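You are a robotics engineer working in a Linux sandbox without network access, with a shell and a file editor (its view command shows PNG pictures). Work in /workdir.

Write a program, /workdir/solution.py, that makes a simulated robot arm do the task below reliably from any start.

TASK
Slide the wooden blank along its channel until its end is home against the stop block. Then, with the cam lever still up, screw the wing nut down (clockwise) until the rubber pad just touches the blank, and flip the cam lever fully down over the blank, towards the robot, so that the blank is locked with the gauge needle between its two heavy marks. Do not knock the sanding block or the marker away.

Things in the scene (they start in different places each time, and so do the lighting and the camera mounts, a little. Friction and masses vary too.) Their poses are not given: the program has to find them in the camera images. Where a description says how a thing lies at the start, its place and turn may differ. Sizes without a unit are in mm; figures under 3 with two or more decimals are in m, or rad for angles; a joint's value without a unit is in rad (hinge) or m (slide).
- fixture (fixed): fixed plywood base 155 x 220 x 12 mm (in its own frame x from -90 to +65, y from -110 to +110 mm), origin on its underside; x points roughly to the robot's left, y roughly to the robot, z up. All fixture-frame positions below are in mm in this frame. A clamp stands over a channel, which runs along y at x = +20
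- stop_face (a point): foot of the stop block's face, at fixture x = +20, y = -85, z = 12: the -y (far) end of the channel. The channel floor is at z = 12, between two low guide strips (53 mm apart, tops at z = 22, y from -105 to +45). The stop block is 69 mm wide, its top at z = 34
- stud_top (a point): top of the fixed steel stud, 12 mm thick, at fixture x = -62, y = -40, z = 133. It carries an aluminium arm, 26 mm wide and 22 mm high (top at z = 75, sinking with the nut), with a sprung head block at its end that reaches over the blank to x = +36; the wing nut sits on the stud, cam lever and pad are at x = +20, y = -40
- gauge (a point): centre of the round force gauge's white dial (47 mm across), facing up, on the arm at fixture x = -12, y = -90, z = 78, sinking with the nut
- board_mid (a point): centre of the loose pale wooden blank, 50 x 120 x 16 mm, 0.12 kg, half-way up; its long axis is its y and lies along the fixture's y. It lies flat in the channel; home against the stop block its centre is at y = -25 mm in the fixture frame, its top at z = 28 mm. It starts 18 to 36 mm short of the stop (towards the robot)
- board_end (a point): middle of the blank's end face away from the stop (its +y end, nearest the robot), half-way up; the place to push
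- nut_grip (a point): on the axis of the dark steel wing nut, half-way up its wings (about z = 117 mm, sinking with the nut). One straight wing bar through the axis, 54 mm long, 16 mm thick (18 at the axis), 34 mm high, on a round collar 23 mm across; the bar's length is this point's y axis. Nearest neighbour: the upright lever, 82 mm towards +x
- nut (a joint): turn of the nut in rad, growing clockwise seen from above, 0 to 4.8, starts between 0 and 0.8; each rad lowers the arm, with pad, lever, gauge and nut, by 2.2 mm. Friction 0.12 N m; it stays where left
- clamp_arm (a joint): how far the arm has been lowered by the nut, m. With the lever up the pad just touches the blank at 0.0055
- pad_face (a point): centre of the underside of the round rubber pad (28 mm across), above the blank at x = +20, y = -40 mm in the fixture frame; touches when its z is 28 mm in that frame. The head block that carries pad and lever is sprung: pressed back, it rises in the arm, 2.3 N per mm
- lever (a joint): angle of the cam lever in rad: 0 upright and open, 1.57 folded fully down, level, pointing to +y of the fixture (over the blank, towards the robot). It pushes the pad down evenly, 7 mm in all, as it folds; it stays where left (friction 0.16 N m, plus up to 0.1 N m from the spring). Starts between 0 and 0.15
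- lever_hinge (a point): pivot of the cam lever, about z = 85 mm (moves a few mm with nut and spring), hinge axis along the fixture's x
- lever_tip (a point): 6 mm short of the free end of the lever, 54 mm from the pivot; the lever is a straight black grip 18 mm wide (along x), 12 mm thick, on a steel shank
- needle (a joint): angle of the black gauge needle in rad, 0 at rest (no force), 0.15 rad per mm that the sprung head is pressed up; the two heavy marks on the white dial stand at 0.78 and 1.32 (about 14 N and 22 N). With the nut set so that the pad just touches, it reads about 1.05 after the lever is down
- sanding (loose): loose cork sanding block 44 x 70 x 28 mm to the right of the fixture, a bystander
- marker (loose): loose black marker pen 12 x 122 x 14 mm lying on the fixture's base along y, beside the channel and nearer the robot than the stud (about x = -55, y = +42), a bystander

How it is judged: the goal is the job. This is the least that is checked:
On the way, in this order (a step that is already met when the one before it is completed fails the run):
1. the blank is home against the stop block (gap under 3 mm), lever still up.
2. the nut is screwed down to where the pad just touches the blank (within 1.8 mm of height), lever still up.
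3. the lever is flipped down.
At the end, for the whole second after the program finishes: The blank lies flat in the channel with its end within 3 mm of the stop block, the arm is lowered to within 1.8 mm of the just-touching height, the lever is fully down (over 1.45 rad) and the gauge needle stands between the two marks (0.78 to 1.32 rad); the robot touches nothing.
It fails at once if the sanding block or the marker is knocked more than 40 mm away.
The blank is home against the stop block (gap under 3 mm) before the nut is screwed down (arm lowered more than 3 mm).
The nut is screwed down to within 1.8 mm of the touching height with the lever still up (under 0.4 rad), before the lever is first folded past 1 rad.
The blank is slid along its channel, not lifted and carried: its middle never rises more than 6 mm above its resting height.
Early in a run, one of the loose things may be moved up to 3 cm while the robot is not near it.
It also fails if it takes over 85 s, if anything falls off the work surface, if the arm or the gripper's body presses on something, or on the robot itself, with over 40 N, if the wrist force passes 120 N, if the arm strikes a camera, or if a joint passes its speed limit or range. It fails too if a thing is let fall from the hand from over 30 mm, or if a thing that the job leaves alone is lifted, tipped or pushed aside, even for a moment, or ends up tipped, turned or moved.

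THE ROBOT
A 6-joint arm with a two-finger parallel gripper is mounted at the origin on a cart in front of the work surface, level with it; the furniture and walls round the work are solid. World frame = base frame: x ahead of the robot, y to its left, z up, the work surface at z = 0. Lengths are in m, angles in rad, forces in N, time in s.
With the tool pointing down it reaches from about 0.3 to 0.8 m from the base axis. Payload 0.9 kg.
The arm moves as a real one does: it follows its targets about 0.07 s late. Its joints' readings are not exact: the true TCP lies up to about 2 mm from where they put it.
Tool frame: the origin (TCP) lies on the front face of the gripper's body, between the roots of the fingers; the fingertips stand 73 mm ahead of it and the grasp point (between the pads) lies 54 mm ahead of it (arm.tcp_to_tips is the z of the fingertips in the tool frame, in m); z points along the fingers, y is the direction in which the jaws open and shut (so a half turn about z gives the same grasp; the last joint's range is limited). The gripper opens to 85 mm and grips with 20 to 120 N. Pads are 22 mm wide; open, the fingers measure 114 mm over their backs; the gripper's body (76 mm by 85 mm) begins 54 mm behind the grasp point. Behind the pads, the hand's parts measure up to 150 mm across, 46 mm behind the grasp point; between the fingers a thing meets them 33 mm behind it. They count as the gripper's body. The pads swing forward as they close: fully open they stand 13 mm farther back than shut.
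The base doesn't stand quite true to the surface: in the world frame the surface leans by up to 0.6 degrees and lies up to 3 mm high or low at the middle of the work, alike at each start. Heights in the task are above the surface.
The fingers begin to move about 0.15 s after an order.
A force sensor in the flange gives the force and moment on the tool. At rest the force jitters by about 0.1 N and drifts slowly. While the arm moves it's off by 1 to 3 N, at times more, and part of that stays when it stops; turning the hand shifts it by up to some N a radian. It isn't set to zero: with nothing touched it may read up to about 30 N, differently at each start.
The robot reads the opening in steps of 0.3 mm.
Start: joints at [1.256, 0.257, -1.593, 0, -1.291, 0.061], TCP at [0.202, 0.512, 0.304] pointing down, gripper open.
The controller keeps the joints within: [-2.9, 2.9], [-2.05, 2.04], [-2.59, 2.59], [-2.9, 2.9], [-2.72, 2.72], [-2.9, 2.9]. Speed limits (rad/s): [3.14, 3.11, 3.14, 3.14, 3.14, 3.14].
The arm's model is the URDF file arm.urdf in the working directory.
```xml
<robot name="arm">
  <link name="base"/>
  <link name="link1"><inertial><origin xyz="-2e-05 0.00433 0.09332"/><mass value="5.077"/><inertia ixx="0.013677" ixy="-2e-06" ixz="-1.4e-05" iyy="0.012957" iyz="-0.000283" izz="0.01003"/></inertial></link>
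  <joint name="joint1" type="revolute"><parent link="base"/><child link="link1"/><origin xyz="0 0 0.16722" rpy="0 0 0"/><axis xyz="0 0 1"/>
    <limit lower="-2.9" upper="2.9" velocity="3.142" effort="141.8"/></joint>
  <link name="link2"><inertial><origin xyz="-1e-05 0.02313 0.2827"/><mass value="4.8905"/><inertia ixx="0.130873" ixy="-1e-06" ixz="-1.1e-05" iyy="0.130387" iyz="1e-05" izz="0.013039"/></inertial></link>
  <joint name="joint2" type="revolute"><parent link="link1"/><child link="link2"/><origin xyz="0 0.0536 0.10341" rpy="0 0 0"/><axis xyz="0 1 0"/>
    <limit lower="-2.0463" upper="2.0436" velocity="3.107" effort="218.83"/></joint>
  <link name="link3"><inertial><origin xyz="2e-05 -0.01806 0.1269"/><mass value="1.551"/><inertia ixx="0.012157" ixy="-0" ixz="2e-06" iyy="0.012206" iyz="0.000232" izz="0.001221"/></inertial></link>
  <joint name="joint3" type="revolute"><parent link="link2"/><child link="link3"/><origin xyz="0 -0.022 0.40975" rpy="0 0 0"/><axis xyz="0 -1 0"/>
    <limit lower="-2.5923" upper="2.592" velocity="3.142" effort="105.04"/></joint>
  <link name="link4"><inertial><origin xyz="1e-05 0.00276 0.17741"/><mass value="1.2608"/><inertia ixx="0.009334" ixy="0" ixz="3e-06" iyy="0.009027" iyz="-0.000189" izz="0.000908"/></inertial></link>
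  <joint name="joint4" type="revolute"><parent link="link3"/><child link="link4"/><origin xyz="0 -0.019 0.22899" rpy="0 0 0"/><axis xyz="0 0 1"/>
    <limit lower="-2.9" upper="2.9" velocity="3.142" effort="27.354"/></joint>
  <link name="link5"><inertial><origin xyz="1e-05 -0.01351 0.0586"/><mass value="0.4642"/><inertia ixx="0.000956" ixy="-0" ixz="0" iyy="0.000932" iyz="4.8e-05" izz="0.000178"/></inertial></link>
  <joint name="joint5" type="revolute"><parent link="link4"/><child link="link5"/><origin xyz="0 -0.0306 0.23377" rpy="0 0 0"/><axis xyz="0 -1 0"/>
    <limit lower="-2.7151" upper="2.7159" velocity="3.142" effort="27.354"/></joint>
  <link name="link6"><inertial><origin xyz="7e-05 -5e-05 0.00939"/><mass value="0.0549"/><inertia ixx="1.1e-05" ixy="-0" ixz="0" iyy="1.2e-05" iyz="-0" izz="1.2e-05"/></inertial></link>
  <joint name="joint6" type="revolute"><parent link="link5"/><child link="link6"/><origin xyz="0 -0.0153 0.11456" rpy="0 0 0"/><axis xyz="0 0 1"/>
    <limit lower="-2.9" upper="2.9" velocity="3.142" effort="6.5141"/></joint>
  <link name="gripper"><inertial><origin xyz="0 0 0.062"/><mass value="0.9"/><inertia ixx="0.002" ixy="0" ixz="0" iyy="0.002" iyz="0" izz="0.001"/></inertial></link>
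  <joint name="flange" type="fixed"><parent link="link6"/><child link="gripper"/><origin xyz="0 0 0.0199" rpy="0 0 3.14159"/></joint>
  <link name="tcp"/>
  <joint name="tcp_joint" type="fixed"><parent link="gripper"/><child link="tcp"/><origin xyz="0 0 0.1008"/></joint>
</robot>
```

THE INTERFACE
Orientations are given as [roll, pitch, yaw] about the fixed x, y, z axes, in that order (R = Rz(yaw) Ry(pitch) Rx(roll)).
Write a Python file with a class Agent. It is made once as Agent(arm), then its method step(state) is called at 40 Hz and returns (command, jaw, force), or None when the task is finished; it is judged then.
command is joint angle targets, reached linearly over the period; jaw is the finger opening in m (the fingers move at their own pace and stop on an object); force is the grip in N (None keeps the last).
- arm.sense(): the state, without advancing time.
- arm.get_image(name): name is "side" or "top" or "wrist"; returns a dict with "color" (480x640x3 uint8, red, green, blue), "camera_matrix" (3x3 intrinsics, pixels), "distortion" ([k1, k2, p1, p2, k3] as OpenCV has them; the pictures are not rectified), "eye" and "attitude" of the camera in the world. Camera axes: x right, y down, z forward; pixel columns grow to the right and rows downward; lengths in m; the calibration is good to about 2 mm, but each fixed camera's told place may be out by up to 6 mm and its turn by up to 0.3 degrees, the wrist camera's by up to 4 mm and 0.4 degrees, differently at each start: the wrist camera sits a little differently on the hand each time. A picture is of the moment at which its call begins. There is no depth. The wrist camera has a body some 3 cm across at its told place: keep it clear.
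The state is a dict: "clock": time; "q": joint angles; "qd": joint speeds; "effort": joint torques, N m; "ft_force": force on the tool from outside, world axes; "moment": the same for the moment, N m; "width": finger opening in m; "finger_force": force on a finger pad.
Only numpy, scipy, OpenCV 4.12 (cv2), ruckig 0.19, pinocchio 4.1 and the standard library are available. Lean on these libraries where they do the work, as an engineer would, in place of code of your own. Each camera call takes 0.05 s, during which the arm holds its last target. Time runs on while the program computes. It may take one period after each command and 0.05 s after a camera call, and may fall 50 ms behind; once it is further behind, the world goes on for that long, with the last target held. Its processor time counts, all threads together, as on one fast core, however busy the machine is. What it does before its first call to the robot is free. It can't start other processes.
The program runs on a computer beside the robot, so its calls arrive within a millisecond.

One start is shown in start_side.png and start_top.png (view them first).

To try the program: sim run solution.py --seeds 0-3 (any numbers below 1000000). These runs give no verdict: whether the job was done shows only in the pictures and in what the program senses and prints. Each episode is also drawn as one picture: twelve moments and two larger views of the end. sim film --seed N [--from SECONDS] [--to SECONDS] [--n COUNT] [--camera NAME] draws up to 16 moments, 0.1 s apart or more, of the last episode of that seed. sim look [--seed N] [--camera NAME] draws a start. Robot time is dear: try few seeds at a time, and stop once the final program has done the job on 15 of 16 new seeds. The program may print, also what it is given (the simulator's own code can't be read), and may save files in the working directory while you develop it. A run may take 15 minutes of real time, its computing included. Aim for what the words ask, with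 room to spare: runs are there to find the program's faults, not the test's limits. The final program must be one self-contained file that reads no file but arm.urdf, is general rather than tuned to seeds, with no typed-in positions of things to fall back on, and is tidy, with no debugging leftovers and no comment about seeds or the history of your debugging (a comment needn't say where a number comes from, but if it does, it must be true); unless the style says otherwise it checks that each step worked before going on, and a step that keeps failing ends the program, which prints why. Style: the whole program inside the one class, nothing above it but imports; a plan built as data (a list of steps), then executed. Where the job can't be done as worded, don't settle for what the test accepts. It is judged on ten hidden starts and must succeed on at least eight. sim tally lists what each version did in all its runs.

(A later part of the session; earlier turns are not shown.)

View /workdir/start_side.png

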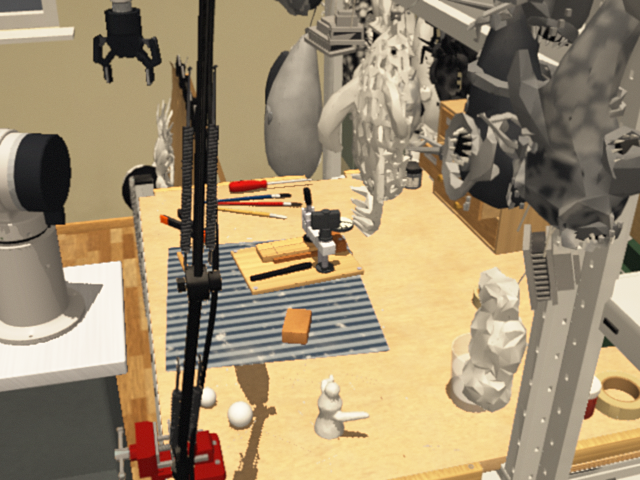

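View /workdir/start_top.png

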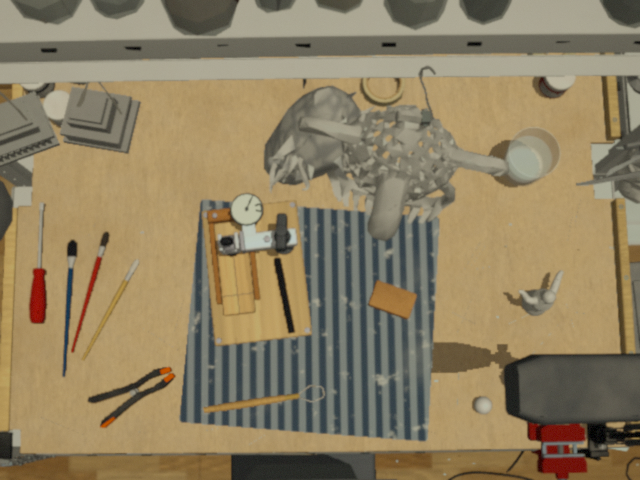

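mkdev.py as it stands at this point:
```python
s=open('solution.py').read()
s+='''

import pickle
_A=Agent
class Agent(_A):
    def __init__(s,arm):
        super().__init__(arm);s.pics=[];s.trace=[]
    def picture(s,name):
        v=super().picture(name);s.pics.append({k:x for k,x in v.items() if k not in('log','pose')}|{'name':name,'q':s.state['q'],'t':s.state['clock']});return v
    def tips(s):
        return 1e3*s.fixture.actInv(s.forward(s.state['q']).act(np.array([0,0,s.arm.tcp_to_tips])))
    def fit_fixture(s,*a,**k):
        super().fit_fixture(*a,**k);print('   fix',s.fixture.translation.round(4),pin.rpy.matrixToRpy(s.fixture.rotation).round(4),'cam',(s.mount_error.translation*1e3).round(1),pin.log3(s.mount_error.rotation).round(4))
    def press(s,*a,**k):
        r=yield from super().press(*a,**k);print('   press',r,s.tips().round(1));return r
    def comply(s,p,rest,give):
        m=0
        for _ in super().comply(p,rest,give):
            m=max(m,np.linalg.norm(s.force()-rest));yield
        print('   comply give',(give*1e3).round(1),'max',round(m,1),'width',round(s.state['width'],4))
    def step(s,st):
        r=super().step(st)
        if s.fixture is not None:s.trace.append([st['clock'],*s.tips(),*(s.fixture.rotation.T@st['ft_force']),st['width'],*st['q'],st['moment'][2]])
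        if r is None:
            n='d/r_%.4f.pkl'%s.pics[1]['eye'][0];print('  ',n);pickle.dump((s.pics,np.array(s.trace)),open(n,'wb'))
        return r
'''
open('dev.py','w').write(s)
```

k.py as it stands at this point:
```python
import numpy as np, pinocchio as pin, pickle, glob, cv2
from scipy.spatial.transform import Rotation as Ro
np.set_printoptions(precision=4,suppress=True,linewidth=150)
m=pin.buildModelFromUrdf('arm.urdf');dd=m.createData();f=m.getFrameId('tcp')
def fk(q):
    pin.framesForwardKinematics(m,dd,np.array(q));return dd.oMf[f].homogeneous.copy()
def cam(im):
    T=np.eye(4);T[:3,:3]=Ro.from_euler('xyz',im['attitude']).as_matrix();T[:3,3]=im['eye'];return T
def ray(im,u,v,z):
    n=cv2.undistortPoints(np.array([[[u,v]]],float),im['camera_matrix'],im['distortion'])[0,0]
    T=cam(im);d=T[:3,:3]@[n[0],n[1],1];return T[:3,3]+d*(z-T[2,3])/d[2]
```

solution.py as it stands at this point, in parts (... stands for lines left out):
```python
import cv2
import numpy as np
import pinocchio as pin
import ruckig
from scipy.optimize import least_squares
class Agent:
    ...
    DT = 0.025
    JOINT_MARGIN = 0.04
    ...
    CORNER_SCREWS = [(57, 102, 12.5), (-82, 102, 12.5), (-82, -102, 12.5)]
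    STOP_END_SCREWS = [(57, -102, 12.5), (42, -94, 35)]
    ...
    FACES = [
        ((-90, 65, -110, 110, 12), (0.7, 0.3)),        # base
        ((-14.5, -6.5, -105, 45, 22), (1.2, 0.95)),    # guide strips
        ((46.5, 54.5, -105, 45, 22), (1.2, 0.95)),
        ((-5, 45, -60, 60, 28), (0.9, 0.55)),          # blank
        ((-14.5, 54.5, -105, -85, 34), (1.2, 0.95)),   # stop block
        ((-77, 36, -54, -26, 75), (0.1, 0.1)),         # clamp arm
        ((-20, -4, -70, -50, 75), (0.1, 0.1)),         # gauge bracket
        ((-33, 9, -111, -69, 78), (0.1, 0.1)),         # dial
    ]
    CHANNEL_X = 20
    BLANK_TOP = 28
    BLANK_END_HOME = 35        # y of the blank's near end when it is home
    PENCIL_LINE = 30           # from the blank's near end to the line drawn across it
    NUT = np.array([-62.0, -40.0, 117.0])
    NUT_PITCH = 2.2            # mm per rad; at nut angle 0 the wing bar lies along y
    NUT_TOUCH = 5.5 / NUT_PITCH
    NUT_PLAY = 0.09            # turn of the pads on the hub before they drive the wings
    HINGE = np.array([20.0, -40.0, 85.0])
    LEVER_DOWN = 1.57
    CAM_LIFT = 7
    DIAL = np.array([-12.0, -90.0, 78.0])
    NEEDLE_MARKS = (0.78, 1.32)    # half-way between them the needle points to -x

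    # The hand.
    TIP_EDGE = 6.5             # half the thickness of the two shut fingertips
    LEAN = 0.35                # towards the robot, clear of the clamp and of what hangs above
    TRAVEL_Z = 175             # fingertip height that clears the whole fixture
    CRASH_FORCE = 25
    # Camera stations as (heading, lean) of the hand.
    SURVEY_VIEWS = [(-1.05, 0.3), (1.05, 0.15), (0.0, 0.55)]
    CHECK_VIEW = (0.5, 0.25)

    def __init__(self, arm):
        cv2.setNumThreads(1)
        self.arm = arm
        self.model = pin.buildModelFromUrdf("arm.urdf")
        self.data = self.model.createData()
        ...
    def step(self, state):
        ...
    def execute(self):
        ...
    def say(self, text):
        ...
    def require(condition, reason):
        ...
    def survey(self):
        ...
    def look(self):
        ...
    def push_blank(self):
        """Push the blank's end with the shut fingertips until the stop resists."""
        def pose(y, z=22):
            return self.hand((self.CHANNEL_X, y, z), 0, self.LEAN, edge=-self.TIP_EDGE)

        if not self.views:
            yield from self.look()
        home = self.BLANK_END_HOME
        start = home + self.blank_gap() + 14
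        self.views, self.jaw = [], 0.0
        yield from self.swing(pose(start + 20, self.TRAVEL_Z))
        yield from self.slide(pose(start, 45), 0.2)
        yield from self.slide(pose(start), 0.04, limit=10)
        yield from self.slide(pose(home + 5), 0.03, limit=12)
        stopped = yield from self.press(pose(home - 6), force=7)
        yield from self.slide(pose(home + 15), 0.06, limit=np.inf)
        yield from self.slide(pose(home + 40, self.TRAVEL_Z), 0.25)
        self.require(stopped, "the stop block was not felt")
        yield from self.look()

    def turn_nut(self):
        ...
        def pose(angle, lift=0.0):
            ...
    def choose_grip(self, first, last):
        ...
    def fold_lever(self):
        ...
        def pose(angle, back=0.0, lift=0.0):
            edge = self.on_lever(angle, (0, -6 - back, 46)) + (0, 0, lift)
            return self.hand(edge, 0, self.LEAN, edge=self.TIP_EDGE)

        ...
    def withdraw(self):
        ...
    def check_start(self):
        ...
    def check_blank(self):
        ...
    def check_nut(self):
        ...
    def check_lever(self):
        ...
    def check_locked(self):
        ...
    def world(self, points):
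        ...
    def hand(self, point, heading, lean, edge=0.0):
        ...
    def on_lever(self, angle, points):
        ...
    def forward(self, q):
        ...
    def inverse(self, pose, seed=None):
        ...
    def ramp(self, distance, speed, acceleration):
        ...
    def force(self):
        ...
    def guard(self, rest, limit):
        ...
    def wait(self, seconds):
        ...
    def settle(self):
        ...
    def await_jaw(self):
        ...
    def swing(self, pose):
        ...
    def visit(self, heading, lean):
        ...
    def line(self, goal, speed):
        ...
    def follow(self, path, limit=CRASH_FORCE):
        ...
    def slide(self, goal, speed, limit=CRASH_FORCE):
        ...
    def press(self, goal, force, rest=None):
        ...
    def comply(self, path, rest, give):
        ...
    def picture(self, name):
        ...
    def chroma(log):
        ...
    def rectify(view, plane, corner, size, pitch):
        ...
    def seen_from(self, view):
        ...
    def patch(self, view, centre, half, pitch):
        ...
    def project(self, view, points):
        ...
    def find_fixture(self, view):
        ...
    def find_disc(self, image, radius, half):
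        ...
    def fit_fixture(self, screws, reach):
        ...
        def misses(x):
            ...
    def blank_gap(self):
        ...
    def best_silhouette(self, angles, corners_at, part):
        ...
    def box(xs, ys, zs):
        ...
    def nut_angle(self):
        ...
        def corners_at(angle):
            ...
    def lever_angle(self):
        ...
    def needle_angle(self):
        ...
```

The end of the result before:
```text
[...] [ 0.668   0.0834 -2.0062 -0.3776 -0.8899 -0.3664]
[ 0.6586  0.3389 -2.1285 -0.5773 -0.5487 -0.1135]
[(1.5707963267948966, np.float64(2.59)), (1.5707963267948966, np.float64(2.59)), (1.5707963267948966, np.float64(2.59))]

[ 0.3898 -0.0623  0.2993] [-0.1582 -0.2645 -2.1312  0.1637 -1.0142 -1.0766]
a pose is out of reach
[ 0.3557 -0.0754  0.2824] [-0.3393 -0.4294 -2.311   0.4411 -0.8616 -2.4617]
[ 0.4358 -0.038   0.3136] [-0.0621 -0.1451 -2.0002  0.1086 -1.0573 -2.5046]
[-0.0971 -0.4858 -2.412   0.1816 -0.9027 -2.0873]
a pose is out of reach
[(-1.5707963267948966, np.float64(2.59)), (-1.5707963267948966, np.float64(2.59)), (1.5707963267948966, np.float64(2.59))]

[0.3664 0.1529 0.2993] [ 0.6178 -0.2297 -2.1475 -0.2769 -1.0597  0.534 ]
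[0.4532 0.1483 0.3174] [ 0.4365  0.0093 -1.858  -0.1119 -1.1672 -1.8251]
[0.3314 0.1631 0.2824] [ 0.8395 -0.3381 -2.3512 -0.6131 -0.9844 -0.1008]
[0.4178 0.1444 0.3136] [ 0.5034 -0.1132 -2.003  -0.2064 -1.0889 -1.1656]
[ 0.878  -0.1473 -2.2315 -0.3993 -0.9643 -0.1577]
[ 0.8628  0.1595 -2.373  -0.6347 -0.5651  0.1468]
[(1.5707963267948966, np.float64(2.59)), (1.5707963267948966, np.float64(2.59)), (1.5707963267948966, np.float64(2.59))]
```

```bash
cd /workdir; python3 - <<'E'
s=open('solution.py').read()
s=s.replace("""    LEAN = 0.35                # towards the robot, clear of the clamp and of what hangs above
""","""    PUSH_LEAN = 0.2            # towards the robot, to keep the knuckles off the clamp
    FOLD_LEAN = 0.35           # likewise, to keep the wrist off what hangs above the bench
""").replace("z), 0, self.LEAN","z), 0, self.PUSH_LEAN").replace("edge, 0, self.LEAN","edge, 0, self.FOLD_LEAN")
s=s.replace("[(-1.05, 0.3), (1.05, 0.15), (0.0, 0.55)]","[(-1.2, 0.3), (0.0, 0.5), (0.7, 0.28)]").replace("CHECK_VIEW = (0.5, 0.25)","CHECK_VIEW = (0.5, 0.28)")
s=s.replace("def pose(y, z=22)","def pose(y, z=21)")
open('solution.py','w').write(s)
E
sed -i 's/a.LEAN/a.PUSH_LEAN/; /^for n in/,+1d' t.py; python3 t.py | grep -c reach; python3 mkdev.py; sim run dev.py --seeds 2
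```

```text
0
seed 2: ran (38.56 s, 5.21 s of it while the program computed)
  peaks (forces smoothed over 0.04 s; joint_speed as a share of its limit): {'wrist_N': 15.23, 'joint_speed': 0.61}
  printed:
       fix [0.5387 0.0623 0.0013] [8.0000e-04 4.0000e-04 1.3311e+00] cam [-1.5 -1.8  2.1] [ 0.0024 -0.0013 -0.0003]
       fix [0.5383 0.0622 0.0007] [3.2000e-03 1.0000e-03 1.3293e+00] cam [-1.8 -1.6  1. ] [ 0.003  -0.0006  0.0002]
    [  9.0 s] locate the fixture: done, gap 31.2 mm, nut 0.31 rad, lever 0.12 rad
       press True [19.7 46.3 19.4]
    [ 18.0 s] slide the blank home: done, gap 0.5 mm
       comply give [-0.5 -0.8  0.8] max 19.4 width 0.0172
       comply give [-1.2 -3.6 -0.8] max 12.7 width 0.0172
    [ 27.7 s] screw the nut down: done, nut 2.62 rad, lever 0.12 rad
       press True [20.3 -0.2 94.5]
    [ 36.8 s] fold the lever: done, lever 1.54 rad
    [ 37.2 s] inspect the clamp: done, gap 0.5 mm, needle 0.88 rad
       d/r_0.3162.pkl
seed 2 drawn, picture: /workdir/pics/film_7_2.png
1 run
```

View /workdir/pics/film_7_2.png

```bash
cd /workdir; cat > v.py <<'E'
from k import *
import sys
P,T=pickle.load(open(sys.argv[1],'rb'))
I=[p['color'][:,:,::-1] for p in P[2:8]]
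while len(I)<6:I.append(I[0]*0)
cv2.imwrite('m.png',np.vstack([np.hstack(I[:3]),np.hstack(I[3:])]))
if len(sys.argv)>2:
  np.set_printoptions(precision=2)
  for r in T[(T[:,0]>float(sys.argv[2]))&(T[:,0]<float(sys.argv[3]))][::int(sys.argv[4])]:print(r[:7],round(r[7]*1e3,1),r[13:])
E
python3 v.py d/r_0.3162.pkl 12 35 6
```

View /workdir/m.png

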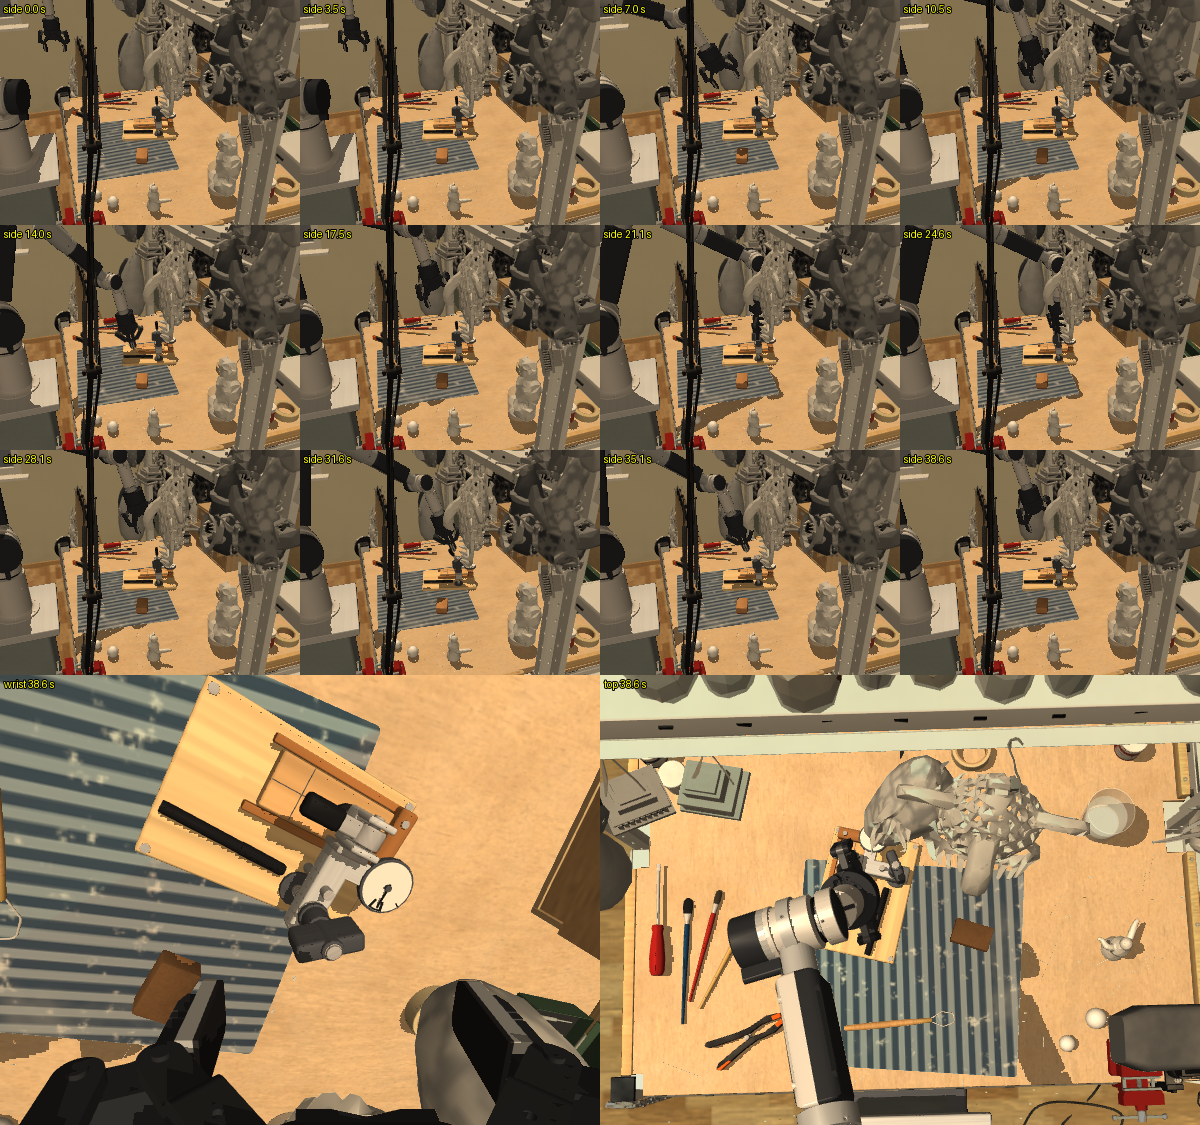

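```text
[ 12.01  22.36  92.76  83.62  -4.23  -0.22 -13.63] 0.0 [-0.84 -0.06]
[ 12.16  22.    89.19  56.99  -2.76  -0.45 -15.5 ] 0.0 [-0.83 -0.05]
[ 12.31  21.16  87.66  44.5   -3.69  -1.12 -15.16] 0.0 [-0.82 -0.04]
[ 12.46  20.92  86.59  44.06  -4.02  -0.99 -14.24] 0.0 [-0.82 -0.06]
[ 12.61  20.8   86.02  39.88  -4.68  -0.56 -14.85] 0.0 [-0.81 -0.05]
[ 12.76  20.13  86.58  32.8   -3.93  -0.7  -13.91] 0.0 [-0.81 -0.05]
[ 12.91  20.03  86.62  26.71  -3.6   -0.32 -14.73] 0.0 [-0.8  -0.06]
[ 13.06  19.96  86.68  20.97  -3.57  -1.1  -14.75] 0.0 [-0.8  -0.04]
[ 13.21  19.72  86.9   19.17  -3.86  -0.41 -14.49] 0.0 [-0.8  -0.06]
[ 13.36  18.61  84.95  18.49  -3.71  -0.2  -14.98] 0.0 [-0.8  -0.05]
[ 13.51  19.62  78.56  19.27  -3.19   0.03 -14.53] 0.0 [-0.81 -0.05]
[ 13.66  19.68  74.3   19.36  -3.23  -0.22 -15.24] -0.0 [-0.82 -0.04]
[ 13.81  19.87  69.78  19.53  -3.76   0.26 -15.07] -0.0 [-0.83 -0.04]
[ 13.96  19.94  65.27  19.64  -2.92   0.47 -15.19] -0.0 [-0.84 -0.05]
[ 14.11  19.96  60.83  19.68  -3.43  -0.53 -15.13] -0.0 [-0.84 -0.04]
[ 14.26  19.98  56.41  19.68  -3.46   0.36 -15.37] -0.0 [-0.85 -0.05]
[ 14.41  19.98  51.98  19.68  -3.8   -0.07 -14.95] -0.0 [-0.86 -0.03]
[ 14.56  20.    47.58  19.71  -3.29   0.5  -15.46] -0.0 [-0.87 -0.05]
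[ 14.71  19.8   46.63  19.46  -2.5    2.95 -11.81] -0.0 [-0.87 -0.03]
[ 14.86  19.81  46.61  19.47  -2.61   3.33 -11.84] -0.0 [-0.87 -0.02]
[ 15.01  19.85  46.54  19.52  -3.34   3.97 -12.3 ] -0.0 [-0.87 -0.05]
[ 15.16  19.75  46.39  19.47  -2.88   7.43 -11.17] -0.0 [-0.87 -0.03]
[15.31 19.68 46.25 19.36 -2.57 10.15 -8.17] -0.0 [-0.87 -0.01]
[15.46 19.68 46.26 19.34 -1.39  9.32 -6.68] -0.0 [-0.87  0.03]
[ 15.61  18.92  52.08  18.64  -3.88  -0.45 -14.44] 0.0 [-0.86 -0.05]
[ 15.76  19.49  55.68  19.56  -3.35  -0.62 -14.75] 0.0 [-0.85 -0.05]
[ 15.91  19.85  56.06  23.57  -2.3   -0.88 -15.76] 0.0 [-0.85 -0.04]
[ 16.06  18.96  60.56  43.24  -2.81  -0.96 -15.7 ] 0.0 [-0.86 -0.05]
[ 16.21  17.88  67.8   76.44  -3.93  -1.14 -16.39] 0.0 [-0.88 -0.05]
[ 16.36  18.25  73.11 113.87  -3.71  -1.84 -14.28] 0.0 [-0.89 -0.04]
[ 16.51  18.51  78.22 148.41  -4.86  -1.09 -14.29] 0.0 [-0.9  -0.06]
[ 16.66  18.94  81.14 169.24  -3.6   -1.02 -15.14] 0.0 [-0.9  -0.03]
[ 16.81  19.4   81.75 173.46  -4.33  -0.82 -15.63] 0.0 [-0.9  -0.05]
[ 16.96  19.7   80.73 175.05  -2.77  -0.3  -15.79] 5.9 [-0.92 -0.05]
[ 17.11  14.11  71.31 184.37  -1.59   0.35 -15.87] 28.2 [-1.03 -0.04]
[ 17.26   0.87  52.8  205.22  -1.53  -0.24 -15.2 ] 50.7 [-1.23 -0.04]
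[ 17.41 -14.93  34.83 227.17  -1.53   0.04 -14.67] 72.2 [-1.42 -0.03]
[ 17.56 -24.32  25.78 239.04  -2.38  -0.79 -14.11] 85.0 [-1.53 -0.05]
[ 17.71 -26.39  24.33 240.99  -3.03  -0.55 -15.27] 85.0 [-1.55 -0.03]
[ 17.86 -27.01  24.08 241.35  -2.39   0.35 -14.77] 85.0 [-1.55 -0.02]
[ 18.06 -27.72  23.51 242.08  -2.37   0.07 -14.92] 85.0 [-1.55 -0.02]
[ 18.21 -28.5   22.57 243.32  -2.39  -0.23 -14.86] 82.7 [-1.56 -0.02]
[ 18.36 -31.18  15.97 240.65  -2.46   0.44 -13.59] 62.2 [-1.65 -0.01]
[ 18.51 -36.82   2.82 227.42   0.2   -0.26 -15.92] 45.1 [-1.85 -0.01]
[ 18.66 -46.08 -15.28 206.13  -2.42  -0.21 -13.84] 45.1 [-2.12 -0.03]
[ 18.81 -55.93 -30.49 184.09  -1.24  -0.72 -14.58] 45.1 [-2.36  0.01]
[ 18.96 -62.05 -38.79 170.8   -0.33   0.34 -15.38] 45.1 [-2.5   0.03]
[ 19.11 -63.42 -40.9  167.11  -1.53   0.36 -15.05] 45.1 [-2.54  0.01]
[ 19.26 -62.87 -40.63 167.05  -1.69   0.92 -15.03] 45.1 [-2.54  0.01]
[ 19.41 -62.38 -41.49 164.57  -1.67   0.77 -15.31] 45.1 [-2.54 -0.01]
[ 19.56 -62.34 -41.08 152.48  -1.41   0.37 -15.63] 45.1 [-2.54  0.01]
[ 19.71 -62.51 -40.39 140.81  -2.6    0.29 -14.63] 45.1 [-2.54 -0.01]
[ 19.86 -62.51 -40.26 130.23  -2.28   1.19 -15.57] 45.1 [-2.54  0.  ]
[ 20.01 -62.51 -40.19 119.74  -2.92   0.72 -14.93] 45.1 [-2.54 -0.01]
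[ 20.16 -62.53 -39.99 109.72  -1.58   0.51 -14.94] 45.1 [-2.54  0.01]
[ 20.31 -62.28 -39.73 106.66  -1.64   0.33 -14.66] 45.1 [-2.54  0.  ]
[ 20.46 -62.11 -39.7  106.65  -1.47   0.65 -15.01] 45.1 [-2.54 -0.01]
[ 20.61 -62.08 -39.71 106.66  -1.64   0.38 -15.05] 45.1 [-2.54 -0.01]
[ 20.76 -62.08 -39.7  106.66  -1.73   0.65 -15.2 ] 27.9 [-2.54 -0.  ]
[ 20.91 -62.64 -39.57 106.76 -10.51   4.49  -6.71] 17.2 [-2.54 -0.  ]
[ 21.06 -62.63 -39.58 106.79 -10.06   4.23  -7.07] 17.2 [-2.54 -0.  ]
[ 21.21 -62.63 -39.55 106.76 -10.37   4.46  -6.79] 17.2 [-2.54  0.  ]
[ 21.36 -62.64 -39.56 106.79 -10.4    4.59  -6.71] 17.2 [-2.54 -0.01]
[ 21.51 -62.63 -39.58 106.78 -10.2    4.41  -7.26] 17.2 [-2.54 -0.01]
[ 21.66 -62.64 -39.51 106.8   -9.82   2.85  -9.75] 17.2 [-2.54  0.06]
[ 21.81 -62.67 -39.45 106.76 -10.32   1.02 -12.18] 17.2 [-2.5   0.13]
[ 21.96 -62.71 -39.36 106.65 -11.06  -1.89 -15.26] 17.2 [-2.42  0.13]
[ 22.11 -62.73 -39.27 106.42 -11.28  -3.08 -16.96] 17.2 [-2.31  0.14]
[ 22.26 -62.87 -39.24 106.17 -10.71  -3.19 -19.38] 17.2 [-2.19  0.12]
[ 22.41 -62.94 -39.18 105.94 -10.21  -3.42 -20.01] 17.2 [-2.07  0.1 ]
[ 22.56 -63.01 -39.1  105.68  -8.81  -3.5  -22.37] 17.2 [-1.95  0.11]
[ 22.71 -63.11 -39.02 105.43  -7.52  -2.63 -22.2 ] 17.2 [-1.83  0.1 ]
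[ 22.86 -63.17 -38.95 105.18  -7.18  -2.21 -24.23] 17.2 [-1.71  0.11]
[ 23.01 -63.21 -38.86 104.91  -7.2   -1.59 -24.71] 17.2 [-1.59  0.12]
[ 23.16 -63.24 -38.78 104.66  -6.96  -2.44 -24.46] 17.2 [-1.47  0.11]
[ 23.31 -63.29 -38.69 104.37  -6.45  -1.48 -22.99] 17.2 [-1.35  0.11]
[ 23.46 -63.3  -38.62 104.08  -6.93  -0.65 -21.89] 17.2 [-1.23  0.09]
[ 23.61 -63.29 -38.55 103.82  -6.1   -0.72 -20.82] 17.2 [-1.11  0.09]
[ 23.76 -63.26 -38.46 103.53  -6.03   1.08 -19.81] 17.2 [-0.99  0.07]
[ 23.91 -63.24 -38.42 103.28  -6.72   2.11 -19.19] 17.2 [-0.87  0.09]
[ 24.06 -63.21 -38.33 103.    -6.88   1.84 -18.67] 17.2 [-0.75  0.09]
[ 24.21 -63.16 -38.25 102.72  -6.48   1.83 -17.78] 17.2 [-0.63  0.09]
[ 24.36 -63.1  -38.19 102.46  -6.39   3.45 -18.49] 17.2 [-0.51  0.09]
[ 24.51 -63.05 -38.14 102.2   -6.59   3.18 -18.16] 17.2 [-0.4   0.09]
[ 24.66 -62.99 -38.09 102.01  -6.21   3.01 -17.76] 17.2 [-0.32  0.1 ]
[ 24.81 -63.04 -38.13 101.88  -3.5    5.58 -15.56] 17.2 [-0.28  0.08]
[ 24.96 -63.09 -38.14 101.82  -1.84   5.92 -13.64] 17.2 [-0.27  0.07]
[ 25.11 -63.11 -38.14 101.81  -1.76   5.97 -13.7 ] 17.2 [-0.27  0.07]
[ 25.26 -63.05 -39.14 101.91  -4.81  -0.35 -15.1 ] 23.0 [-0.27 -0.04]
[ 25.41 -64.13 -39.78 101.89  -4.99   1.13 -15.24] 44.3 [-0.27 -0.05]
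[ 25.56 -65.07 -40.04 101.93  -5.68   0.73 -14.52] 45.1 [-0.27 -0.04]
[ 25.71 -66.22 -37.35 108.52  -5.6    0.81 -16.02] 45.1 [-0.27 -0.02]
[ 25.86 -65.81 -39.4  133.52  -6.    -0.02 -16.09] 45.1 [-0.27 -0.03]
[ 26.01 -65.65 -40.15 156.12  -5.13   0.16 -14.92] 45.1 [-0.27 -0.04]
[ 26.16 -65.65 -40.26 165.09  -5.84   0.52 -15.54] 45.1 [-0.27 -0.04]
[ 26.31 -65.86 -40.06 165.28  -6.16   0.79 -16.68] 45.1 [-0.28 -0.05]
[ 26.46 -65.68 -37.69 170.38  -6.4   -0.97 -16.22] 65.3 [-0.35 -0.03]
[ 26.61 -59.77 -29.51 182.92  -3.63  -1.59 -16.21] 84.5 [-0.54 -0.06]
[ 26.76 -50.7  -16.29 201.56  -5.13  -1.42 -15.38] 85.0 [-0.81 -0.06]
[ 26.91 -41.67  -1.38 220.25  -3.82  -0.01 -16.78] 85.0 [-1.11 -0.04]
[ 27.06 -34.56  11.94 235.05  -1.34   0.05 -14.99] 85.0 [-1.36 -0.04]
[ 27.21 -30.71  19.87 242.97  -2.6   -1.56 -15.89] 85.0 [-1.5  -0.02]
[ 27.36 -29.55  22.05 244.67  -2.2    0.09 -15.53] 85.0 [-1.55 -0.04]
[ 27.51 -29.18  22.49 243.78  -3.08   0.03 -14.64] 85.0 [-1.55 -0.03]
[ 27.66 -28.64  22.9  243.27  -3.17  -0.5  -14.44] 85.0 [-1.55 -0.04]
[ 27.86 -28.13  22.88 243.1   -2.98  -0.19 -14.46] 85.0 [-1.55 -0.04]
[ 28.01 -25.55  17.2  237.89  -2.98  -0.26 -14.38] 69.4 [-1.5  -0.04]
[ 28.16 -15.56  -4.08 226.04  -5.63   1.64 -15.48] 47.4 [-1.37 -0.04]
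[ 28.31  -0.59 -33.46 205.42  -4.05   0.75 -14.44] 23.8 [-1.19 -0.03]
[ 28.46  12.12 -56.28 185.06  -2.94  -1.96 -14.78] 1.0 [-1.04 -0.04]
[ 28.61  18.12 -66.51 175.41  -3.08  -0.72 -15.61] 0.0 [-0.97 -0.03]
[ 28.76  19.36 -68.82 176.08  -3.5   -0.29 -14.59] 0.0 [-0.96 -0.06]
[ 28.91  19.92 -69.83 176.81  -3.63   0.56 -14.31] 0.0 [-0.96 -0.05]
[ 29.06  21.32 -72.52 171.81  -4.68  -1.15 -13.63] 0.0 [-0.96 -0.04]
[ 29.21  20.53 -70.81 156.62  -5.39   0.12 -13.46] 0.0 [-0.95 -0.04]
[ 29.36  20.38 -70.36 143.82  -3.5   -0.93 -13.62] 0.0 [-0.94 -0.03]
[ 29.51  20.31 -70.07 131.88  -3.22  -0.61 -13.83] 0.0 [-0.93 -0.04]
[ 29.66  20.18 -69.68 126.91  -3.78  -0.1  -14.22] 0.0 [-0.93 -0.03]
[ 29.81  20.2  -69.79 126.95  -3.68  -0.2  -14.16] 0.0 [-0.93 -0.04]
[ 29.96  20.2  -69.78 126.95  -4.18  -0.13 -14.1 ] 0.0 [-0.93 -0.03]
[ 30.11  18.91 -65.83 125.22  -4.01  -0.91 -14.92] 0.0 [-0.92 -0.05]
[ 30.26  19.36 -60.01 126.73  -3.71  -0.89 -14.65] 0.0 [-0.91 -0.04]
[ 30.41  19.73 -54.77 127.78  -4.29  -3.41 -16.08] -0.0 [-0.9  -0.09]
[ 30.56  19.95 -52.21 128.06  -5.13  -3.67 -15.89] -0.0 [-0.9 -0.1]
[ 30.71  19.91 -51.97 127.97  -5.08  -3.29 -14.47] -0.0 [-0.9  -0.09]
[ 30.86  19.88 -49.27 128.    -5.07  -3.71 -15.97] -0.0 [-0.9  -0.09]
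[ 31.01  20.05 -44.86 128.63  -4.63  -4.07 -15.84] -0.0 [-0.89 -0.07]
[ 31.16  20.19 -40.15 129.05  -3.98  -4.78 -16.5 ] -0.0 [-0.89 -0.04]
[ 31.31  20.21 -35.48 128.7   -4.2   -5.33 -15.45] -0.0 [-0.88 -0.05]
[ 31.46  20.16 -30.88 127.78  -3.84  -5.38 -15.83] -0.0 [-0.87 -0.04]
[ 31.61  20.16 -26.46 126.46  -3.71  -5.16 -15.85] -0.0 [-0.86 -0.03]
[ 31.76  20.14 -22.23 124.64  -3.81  -5.4  -15.1 ] -0.0 [-0.85 -0.02]
[ 31.91  20.14 -18.34 122.46  -3.2   -5.22 -14.56] -0.0 [-0.85 -0.05]
[ 32.06  20.15 -14.72 119.87  -2.66  -5.4  -14.17] -0.0 [-0.84 -0.03]
[ 32.21  20.18 -11.52 117.    -3.63  -5.8  -13.83] -0.0 [-0.83 -0.04]
[ 32.36  20.23  -8.67 113.93  -3.51  -4.91 -10.36] -0.0 [-0.82 -0.05]
[ 32.51  20.26  -6.01 110.53  -4.81  -4.12 -10.32] -0.0 [-0.81 -0.07]
[ 32.66  20.31  -4.16 107.72  -4.86  -5.91 -10.98] -0.0 [-0.8  -0.09]
[ 32.81  20.34  -3.08 105.61  -4.45  -5.27 -10.85] -0.0 [-0.8 -0.1]
[ 32.96  20.29  -2.24 103.52  -4.17  -3.4   -9.97] -0.0 [-0.8  -0.05]
[ 33.11  20.25  -1.83 102.25  -3.59  -2.51  -8.84] -0.0 [-0.8  -0.04]
[ 33.26  20.2   -1.45 100.98  -3.47  -1.5   -8.52] -0.0 [-0.79 -0.01]
[ 33.41  20.18  -1.21 100.13  -3.17  -0.81  -9.09] -0.0 [-0.79 -0.01]
[33.56 20.19 -0.99 99.32 -2.91 -0.58 -8.58] -0.0 [-0.79  0.01]
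[33.71 20.17 -0.82 98.53 -3.44 -0.24 -7.96] -0.0 [-0.79  0.  ]
[33.86 20.17 -0.63 97.71 -3.1   0.44 -8.26] -0.0 [-0.79  0.01]
[34.01 20.17 -0.47 96.95 -2.92  0.01 -8.38] -0.0 [-0.79  0.01]
[34.16 20.18 -0.33 96.19 -2.81  0.27 -8.82] -0.0 [-0.79  0.04]
[34.31 20.18 -0.21 95.42 -2.63  0.13 -8.81] -0.0 [-0.79  0.02]
[34.46 20.2  -0.15 94.77 -2.95  1.42 -5.84] -0.0 [-0.79  0.03]
[34.61 20.28 -0.18 94.51 -3.29  4.17 -2.26] -0.0 [-0.78 -0.03]
[34.76 20.3  -0.17 94.38 -3.4   5.18 -0.43] -0.0 [-0.78 -0.04]
[ 34.91  17.94   2.97  96.57  -3.87   0.39 -16.74] -0.0 [-0.79 -0.05]
```

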